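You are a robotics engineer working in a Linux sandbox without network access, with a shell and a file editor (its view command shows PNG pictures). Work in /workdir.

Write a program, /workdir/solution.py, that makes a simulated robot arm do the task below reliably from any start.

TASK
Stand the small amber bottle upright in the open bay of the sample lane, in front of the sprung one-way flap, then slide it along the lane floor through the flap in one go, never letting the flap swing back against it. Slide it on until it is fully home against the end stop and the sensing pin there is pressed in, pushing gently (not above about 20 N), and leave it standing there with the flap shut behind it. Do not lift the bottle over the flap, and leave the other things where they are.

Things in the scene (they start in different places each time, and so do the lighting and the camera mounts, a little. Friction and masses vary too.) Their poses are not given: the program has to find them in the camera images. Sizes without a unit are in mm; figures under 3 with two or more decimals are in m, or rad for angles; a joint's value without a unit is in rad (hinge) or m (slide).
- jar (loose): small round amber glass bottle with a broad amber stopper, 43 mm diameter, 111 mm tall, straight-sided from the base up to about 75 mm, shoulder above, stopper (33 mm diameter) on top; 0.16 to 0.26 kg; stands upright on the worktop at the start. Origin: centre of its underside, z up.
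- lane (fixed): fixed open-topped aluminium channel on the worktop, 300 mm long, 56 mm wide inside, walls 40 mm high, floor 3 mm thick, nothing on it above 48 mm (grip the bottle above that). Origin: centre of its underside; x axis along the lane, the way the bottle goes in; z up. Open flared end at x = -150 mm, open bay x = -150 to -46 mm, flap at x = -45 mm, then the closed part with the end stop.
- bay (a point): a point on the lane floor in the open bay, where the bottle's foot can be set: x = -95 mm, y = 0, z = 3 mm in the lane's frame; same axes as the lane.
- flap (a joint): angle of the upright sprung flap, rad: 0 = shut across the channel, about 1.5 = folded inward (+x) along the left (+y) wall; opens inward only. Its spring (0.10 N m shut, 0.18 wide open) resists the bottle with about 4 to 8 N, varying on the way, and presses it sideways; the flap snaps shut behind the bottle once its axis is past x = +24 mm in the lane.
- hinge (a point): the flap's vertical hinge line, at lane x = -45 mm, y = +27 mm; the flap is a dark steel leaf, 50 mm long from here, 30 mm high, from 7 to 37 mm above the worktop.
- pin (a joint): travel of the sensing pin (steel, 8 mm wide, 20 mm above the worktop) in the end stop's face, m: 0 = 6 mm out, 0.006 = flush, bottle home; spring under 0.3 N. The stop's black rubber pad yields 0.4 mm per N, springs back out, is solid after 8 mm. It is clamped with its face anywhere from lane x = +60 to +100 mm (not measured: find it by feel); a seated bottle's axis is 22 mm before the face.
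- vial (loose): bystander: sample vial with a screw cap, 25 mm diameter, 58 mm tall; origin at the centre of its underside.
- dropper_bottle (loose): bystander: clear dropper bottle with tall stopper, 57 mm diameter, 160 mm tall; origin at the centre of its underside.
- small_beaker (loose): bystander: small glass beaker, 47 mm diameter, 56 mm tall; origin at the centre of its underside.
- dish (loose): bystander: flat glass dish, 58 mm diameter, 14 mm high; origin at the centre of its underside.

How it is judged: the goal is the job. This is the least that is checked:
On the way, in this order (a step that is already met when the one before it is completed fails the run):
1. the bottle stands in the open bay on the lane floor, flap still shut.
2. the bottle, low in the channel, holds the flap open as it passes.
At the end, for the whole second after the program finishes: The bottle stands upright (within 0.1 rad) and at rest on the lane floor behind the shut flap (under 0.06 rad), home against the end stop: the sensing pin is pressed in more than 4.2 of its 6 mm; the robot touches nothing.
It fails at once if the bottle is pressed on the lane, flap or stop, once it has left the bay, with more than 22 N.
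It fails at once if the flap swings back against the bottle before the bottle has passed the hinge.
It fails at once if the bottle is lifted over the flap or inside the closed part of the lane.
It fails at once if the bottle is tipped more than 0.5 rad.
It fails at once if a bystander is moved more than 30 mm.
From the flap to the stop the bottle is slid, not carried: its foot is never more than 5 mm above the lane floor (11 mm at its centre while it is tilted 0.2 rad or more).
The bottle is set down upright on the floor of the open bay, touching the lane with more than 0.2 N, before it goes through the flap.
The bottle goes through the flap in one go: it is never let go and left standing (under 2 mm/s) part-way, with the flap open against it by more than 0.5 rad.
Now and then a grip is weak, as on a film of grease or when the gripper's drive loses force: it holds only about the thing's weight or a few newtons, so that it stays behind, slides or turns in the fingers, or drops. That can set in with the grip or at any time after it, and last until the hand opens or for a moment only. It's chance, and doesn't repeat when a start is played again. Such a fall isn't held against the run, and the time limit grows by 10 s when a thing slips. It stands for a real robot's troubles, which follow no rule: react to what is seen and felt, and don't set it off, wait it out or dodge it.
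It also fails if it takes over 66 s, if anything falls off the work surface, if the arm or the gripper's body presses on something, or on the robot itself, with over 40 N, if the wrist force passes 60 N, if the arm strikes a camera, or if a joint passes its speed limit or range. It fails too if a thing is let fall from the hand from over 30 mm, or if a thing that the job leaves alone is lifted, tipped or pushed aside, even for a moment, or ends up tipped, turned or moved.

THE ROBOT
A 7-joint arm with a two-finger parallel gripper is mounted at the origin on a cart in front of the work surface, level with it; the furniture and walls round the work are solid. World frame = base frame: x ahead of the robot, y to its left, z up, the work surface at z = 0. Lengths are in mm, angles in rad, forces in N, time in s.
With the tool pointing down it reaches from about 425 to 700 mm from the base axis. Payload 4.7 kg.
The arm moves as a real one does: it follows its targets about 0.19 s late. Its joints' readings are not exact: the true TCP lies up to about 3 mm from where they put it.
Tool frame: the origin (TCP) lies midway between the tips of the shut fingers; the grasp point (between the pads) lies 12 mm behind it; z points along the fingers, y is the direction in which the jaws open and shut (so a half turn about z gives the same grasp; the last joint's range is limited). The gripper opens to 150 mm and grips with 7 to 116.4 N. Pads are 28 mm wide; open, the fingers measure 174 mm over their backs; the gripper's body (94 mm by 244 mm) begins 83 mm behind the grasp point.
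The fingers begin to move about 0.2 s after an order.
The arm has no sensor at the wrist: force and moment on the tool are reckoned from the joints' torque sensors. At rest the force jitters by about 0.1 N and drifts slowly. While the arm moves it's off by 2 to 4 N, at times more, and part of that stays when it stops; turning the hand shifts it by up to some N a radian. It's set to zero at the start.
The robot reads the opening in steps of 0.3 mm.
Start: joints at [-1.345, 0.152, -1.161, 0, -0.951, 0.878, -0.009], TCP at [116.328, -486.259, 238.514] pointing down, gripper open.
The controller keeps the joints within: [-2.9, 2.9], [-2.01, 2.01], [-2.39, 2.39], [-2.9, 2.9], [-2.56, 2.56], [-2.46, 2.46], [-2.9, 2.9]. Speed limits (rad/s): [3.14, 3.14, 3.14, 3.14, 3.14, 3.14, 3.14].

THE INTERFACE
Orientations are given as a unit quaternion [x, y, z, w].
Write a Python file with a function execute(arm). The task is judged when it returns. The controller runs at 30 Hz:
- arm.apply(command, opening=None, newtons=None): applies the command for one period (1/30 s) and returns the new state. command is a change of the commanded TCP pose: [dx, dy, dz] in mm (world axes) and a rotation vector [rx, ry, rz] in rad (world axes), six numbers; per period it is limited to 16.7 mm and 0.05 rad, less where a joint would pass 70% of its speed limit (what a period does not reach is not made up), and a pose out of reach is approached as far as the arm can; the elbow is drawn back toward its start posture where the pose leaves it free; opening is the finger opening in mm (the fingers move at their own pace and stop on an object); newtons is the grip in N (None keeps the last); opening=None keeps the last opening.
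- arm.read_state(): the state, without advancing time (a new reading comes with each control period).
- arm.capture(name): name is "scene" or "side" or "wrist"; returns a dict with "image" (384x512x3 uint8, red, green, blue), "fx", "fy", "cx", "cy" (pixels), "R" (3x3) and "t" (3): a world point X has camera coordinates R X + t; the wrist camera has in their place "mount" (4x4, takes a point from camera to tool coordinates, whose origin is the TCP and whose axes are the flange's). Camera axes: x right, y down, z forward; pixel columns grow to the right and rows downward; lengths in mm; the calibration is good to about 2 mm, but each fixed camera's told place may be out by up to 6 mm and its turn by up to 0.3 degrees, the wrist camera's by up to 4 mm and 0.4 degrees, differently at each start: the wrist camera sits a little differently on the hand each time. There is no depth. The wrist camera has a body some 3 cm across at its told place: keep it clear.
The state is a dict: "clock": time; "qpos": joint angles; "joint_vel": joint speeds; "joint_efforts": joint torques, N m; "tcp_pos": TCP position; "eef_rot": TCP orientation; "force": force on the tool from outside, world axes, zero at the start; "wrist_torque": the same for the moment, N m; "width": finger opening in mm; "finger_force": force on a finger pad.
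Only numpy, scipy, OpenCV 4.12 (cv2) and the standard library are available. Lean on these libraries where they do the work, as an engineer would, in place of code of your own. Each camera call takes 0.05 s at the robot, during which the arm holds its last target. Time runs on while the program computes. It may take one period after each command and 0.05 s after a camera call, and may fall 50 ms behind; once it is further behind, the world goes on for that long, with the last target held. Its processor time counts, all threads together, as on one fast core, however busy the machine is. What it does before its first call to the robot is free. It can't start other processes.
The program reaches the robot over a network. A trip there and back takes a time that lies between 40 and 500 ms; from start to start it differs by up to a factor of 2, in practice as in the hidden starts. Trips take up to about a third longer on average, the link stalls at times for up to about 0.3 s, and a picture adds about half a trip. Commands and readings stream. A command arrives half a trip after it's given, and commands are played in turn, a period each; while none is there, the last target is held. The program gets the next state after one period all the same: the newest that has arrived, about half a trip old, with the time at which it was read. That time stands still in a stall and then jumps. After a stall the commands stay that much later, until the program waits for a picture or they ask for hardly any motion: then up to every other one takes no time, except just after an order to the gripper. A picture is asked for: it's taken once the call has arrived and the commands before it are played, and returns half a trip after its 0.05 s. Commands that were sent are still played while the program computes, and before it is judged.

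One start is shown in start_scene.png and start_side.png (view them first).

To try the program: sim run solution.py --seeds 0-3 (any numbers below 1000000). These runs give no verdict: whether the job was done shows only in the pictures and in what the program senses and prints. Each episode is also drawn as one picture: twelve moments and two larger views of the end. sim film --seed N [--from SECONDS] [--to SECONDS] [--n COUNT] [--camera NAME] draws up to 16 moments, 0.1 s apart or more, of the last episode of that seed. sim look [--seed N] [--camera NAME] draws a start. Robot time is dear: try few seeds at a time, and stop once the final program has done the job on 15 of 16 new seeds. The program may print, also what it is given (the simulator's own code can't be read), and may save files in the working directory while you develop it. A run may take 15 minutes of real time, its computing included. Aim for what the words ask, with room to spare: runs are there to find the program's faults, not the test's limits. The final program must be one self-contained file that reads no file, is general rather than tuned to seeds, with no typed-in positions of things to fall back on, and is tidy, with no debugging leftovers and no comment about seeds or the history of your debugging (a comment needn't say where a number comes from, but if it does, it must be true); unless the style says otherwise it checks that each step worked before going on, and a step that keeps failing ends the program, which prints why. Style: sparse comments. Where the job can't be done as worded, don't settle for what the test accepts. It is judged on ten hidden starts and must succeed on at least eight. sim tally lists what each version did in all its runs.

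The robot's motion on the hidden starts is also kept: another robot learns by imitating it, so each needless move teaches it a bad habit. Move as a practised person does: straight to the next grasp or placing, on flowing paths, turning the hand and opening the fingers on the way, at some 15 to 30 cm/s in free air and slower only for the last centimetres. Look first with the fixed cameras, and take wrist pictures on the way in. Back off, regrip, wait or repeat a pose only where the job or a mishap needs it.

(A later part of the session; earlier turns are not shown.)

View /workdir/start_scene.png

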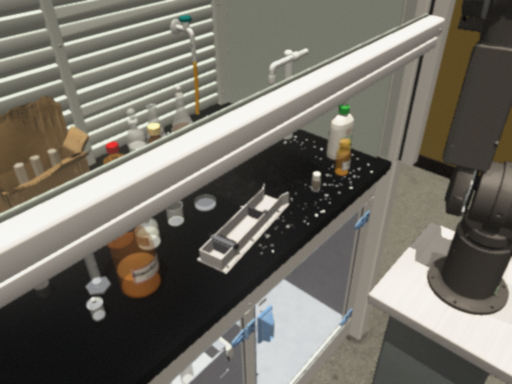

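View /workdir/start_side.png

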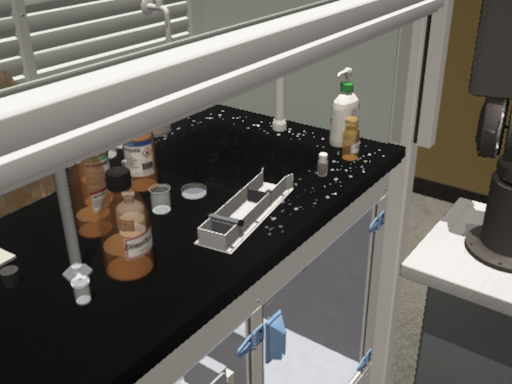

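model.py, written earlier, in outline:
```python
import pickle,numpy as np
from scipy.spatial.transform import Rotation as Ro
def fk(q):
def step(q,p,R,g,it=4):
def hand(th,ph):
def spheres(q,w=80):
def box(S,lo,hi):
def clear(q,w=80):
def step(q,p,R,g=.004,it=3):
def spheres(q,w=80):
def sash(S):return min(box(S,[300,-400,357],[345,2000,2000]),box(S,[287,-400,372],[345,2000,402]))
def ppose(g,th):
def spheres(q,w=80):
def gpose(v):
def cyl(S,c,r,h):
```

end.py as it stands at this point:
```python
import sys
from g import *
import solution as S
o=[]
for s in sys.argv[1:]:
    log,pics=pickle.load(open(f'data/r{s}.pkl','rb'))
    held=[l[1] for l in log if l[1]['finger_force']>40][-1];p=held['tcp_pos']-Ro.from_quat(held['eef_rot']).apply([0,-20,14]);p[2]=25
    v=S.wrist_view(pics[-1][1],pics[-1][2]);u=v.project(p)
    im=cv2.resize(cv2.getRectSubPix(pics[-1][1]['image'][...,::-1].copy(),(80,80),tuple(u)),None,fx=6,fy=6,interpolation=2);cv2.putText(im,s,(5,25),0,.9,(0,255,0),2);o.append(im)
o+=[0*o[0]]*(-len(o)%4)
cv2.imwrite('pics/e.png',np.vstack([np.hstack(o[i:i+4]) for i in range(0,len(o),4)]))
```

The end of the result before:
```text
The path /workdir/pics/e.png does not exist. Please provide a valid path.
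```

```bash
cd /workdir; python3 - <<'E'
import pickle
from model import *
np.set_printoptions(precision=2)
for n,rg in((2,range(50,66)),(0,range(50,90,4)),(1,range(45,80,5))):
  log,pics=pickle.load(open(f'data/r{n}.pkl','rb'))
  for i in rg:
    s=log[i][1];p,R,P,J=fk(s['qpos']);print(n,i,s['qpos'],p.round(),P[5].round(),round(np.linalg.norm(P[5]-P[1])),round(np.hypot(*(p+BODY@R.T)[:,:2].T).min()),s['force'].round(1),s['wrist_torque'].round(1))
E
sim film --seed 2 --from 1.9 --to 2.6 --n 4 --camera side; python3 end.py 1
```

View /workdir/pics/film_18_2.png

```text
2 50 [-0.41 -0.91 -2.22 -0.29 -1.2   0.46  1.05] [ 143. -205.  117.] [133. -86. 459.] 271 115 [ 1.1 -2.1  1.9] [ 0.6  0.  -0.1]
2 51 [-0.36 -0.92 -2.23 -0.3  -1.21  0.47  1.08] [ 147. -197.  115.] [135. -79. 457.] 268 110 [-0.8 -2.7  2. ] [ 0.7  0.1 -0.2]
2 52 [-0.3  -0.93 -2.24 -0.31 -1.21  0.47  1.11] [ 151. -190.  113.] [137. -72. 455.] 265 106 [-1.5 -2.6  2.3] [ 0.6  0.  -0.1]
2 53 [-0.25 -0.93 -2.25 -0.31 -1.21  0.48  1.14] [ 156. -182.  110.] [139. -65. 452.] 262 101 [-0.9 -2.1  3. ] [ 0.6 -0.  -0.1]
2 54 [-0.2  -0.94 -2.25 -0.32 -1.22  0.48  1.18] [ 160. -175.  108.] [141. -57. 450.] 260 97 [-0.3 -3.6  3.3] [ 0.7  0.  -0.2]
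2 55 [-0.14 -0.94 -2.26 -0.32 -1.22  0.49  1.21] [ 164. -168.  106.] [143. -50. 448.] 258 93 [-1.9 -2.5  3.7] [ 0.6 -0.1 -0.1]
2 56 [-0.09 -0.94 -2.26 -0.33 -1.22  0.49  1.24] [ 169. -161.  104.] [145. -43. 446.] 256 90 [-1.9 -0.3  2.9] [ 0.5 -0.   0. ]
2 57 [-0.04 -0.94 -2.27 -0.33 -1.22  0.5   1.27] [ 173. -153.  102.] [147. -36. 444.] 254 86 [-0.7 -1.6  3.3] [ 0.6  0.  -0. ]
2 58 [ 0.02 -0.94 -2.28 -0.34 -1.22  0.5   1.31] [ 178. -146.  101.] [148. -28. 442.] 253 83 [-0.6 -2.   3.4] [ 0.6 -0.1 -0. ]
2 59 [ 0.07 -0.94 -2.28 -0.34 -1.22  0.5   1.32] [ 183. -140.  100.] [150. -21. 440.] 252 83 [ 7.3 -9.  11.8] [0.1 1.1 1.3]
2 60 [ 0.13 -0.94 -2.28 -0.36 -1.22  0.5   1.35] [ 191. -135.  100.] [152. -14. 439.] 251 83 [  6.4 -11.4  13.8] [-0.3  1.1  1.4]
2 61 [ 0.18 -0.93 -2.28 -0.37 -1.21  0.5   1.38] [ 198. -130.  101.] [154.  -7. 438.] 251 83 [ 12.1 -22.6  17.8] [-1.2  0.7  1.5]
2 62 [ 0.23 -0.92 -2.29 -0.38 -1.21  0.51  1.4 ] [ 205. -123.  100.] [156.   1. 437.] 252 83 [ 11.8 -24.7  19. ] [-1.3  1.4  2.8]
2 63 [ 0.28 -0.92 -2.29 -0.39 -1.2   0.51  1.43] [ 213. -116.  100.] [158.   9. 435.] 252 83 [ 21.2 -26.1  19. ] [-1.6  1.   3.3]
2 64 [ 0.34 -0.91 -2.29 -0.4  -1.19  0.51  1.46] [ 220. -108.  100.] [160.  18. 434.] 253 83 [ 25.7 -26.7  22.3] [-1.7  0.9  3.5]
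2 65 [ 0.39 -0.9  -2.29 -0.41 -1.19  0.51  1.49] [ 226. -100.   99.] [161.  26. 432.] 253 83 [ 27.2 -25.1  24.6] [-2.   1.1  3.8]
0 50 [-0.47 -0.87 -2.21 -0.28 -1.18  0.45  1.01] [ 147. -216.  118.] [138. -98. 460.] 278 126 [-1.5 -1.4 -0.9] [0.5 0.  0. ]
0 54 [-0.27 -0.89 -2.24 -0.31 -1.19  0.46  1.12] [ 165. -188.  108.] [147. -70. 450.] 266 110 [-2.5 -1.9 -1.6] [ 0.5  0.3 -0.1]
0 58 [-0.07 -0.9  -2.27 -0.33 -1.19  0.48  1.24] [ 185. -160.  100.] [157. -41. 441.] 259 98 [ 0.7 -3.2 -2.9] [ 0.4 -0.1  0.1]
0 62 [ 0.14 -0.89 -2.29 -0.36 -1.18  0.49  1.37] [ 204. -131.   93.] [165.  -9. 432.] 254 88 [-1.4 -3.  -3.1] [ 0.5  0.3 -0. ]
0 66 [ 0.35 -0.85 -2.3  -0.4  -1.16  0.5   1.5 ] [ 225. -105.   88.] [172.  24. 422.] 252 85 [-1.9 -2.1 -1.8] [ 0.7  0.5 -0.1]
0 70 [ 0.53 -0.8  -2.31 -0.44 -1.14  0.52  1.61] [245. -80.  85.] [175.  57. 413.] 254 88 [-2.9 -2.6 -1.2] [ 0.6  0.8 -0.2]
0 74 [ 0.72 -0.73 -2.32 -0.5  -1.1   0.52  1.74] [270. -51.  83.] [175.  96. 400.] 257 98 [-1.4 -0.4 -1.3] [ 1.   0.8 -0.1]
0 78 [ 0.87 -0.64 -2.33 -0.56 -1.07  0.54  1.85] [288. -31.  82.] [172. 130. 385.] 261 108 [-4.2 -2.6 -3.5] [ 1.   1.2 -0.4]
0 82 [ 0.99 -0.57 -2.33 -0.62 -1.05  0.55  1.93] [305. -12.  84.] [166. 157. 372.] 265 118 [-3.5 -3.7 -3.8] [ 0.9  1.3 -0.4]
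0 86 [ 1.07 -0.51 -2.33 -0.66 -1.03  0.56  2.  ] [318.   2.  85.] [160. 176. 361.] 269 127 [-3.5 -1.8 -1.8] [ 1.   1.4 -0.4]
1 45 [-0.73 -0.72 -2.15 -0.25 -1.09  0.41  0.85] [ 139. -269.  119.] [ 143. -154.  462.] 306 171 [-0.3  1.4  4.2] [ 0.8 -0.   0. ]
1 50 [-0.54 -0.75 -2.2  -0.27 -1.1   0.4   0.94] [ 168. -240.  104.] [ 160. -122.  446.] 288 157 [-0.7  1.   3.3] [0.6 0.1 0.1]
1 55 [-0.34 -0.77 -2.24 -0.31 -1.09  0.4   1.05] [ 195. -214.   92.] [175. -90. 432.] 275 148 [-1.   0.5  4.1] [0.7 0.2 0. ]
1 60 [-0.1  -0.77 -2.29 -0.38 -1.08  0.4   1.19] [ 227. -190.   85.] [189. -51. 417.] 265 142 [-1.2  2.7  4.2] [1.  0.2 0.1]
1 65 [ 0.16 -0.76 -2.33 -0.48 -1.07  0.4   1.37] [ 257. -168.   82.] [196. -11. 402.] 256 139 [-1.3  3.9  3.4] [1.  0.4 0. ]
1 70 [ 0.44 -0.7  -2.36 -0.59 -1.11  0.36  1.57] [ 291. -142.   81.] [197.  35. 383.] 248 139 [-3.7  9.   4.2] [1.6 0.8 0.1]
1 75 [ 0.63 -0.62 -2.37 -0.68 -1.19  0.29  1.74] [ 315. -125.   84.] [194.  66. 366.] 242 143 [-2.5  4.8  4.7] [1.4 0.8 0.1]
picture: /workdir/pics/part_0_2.png
```

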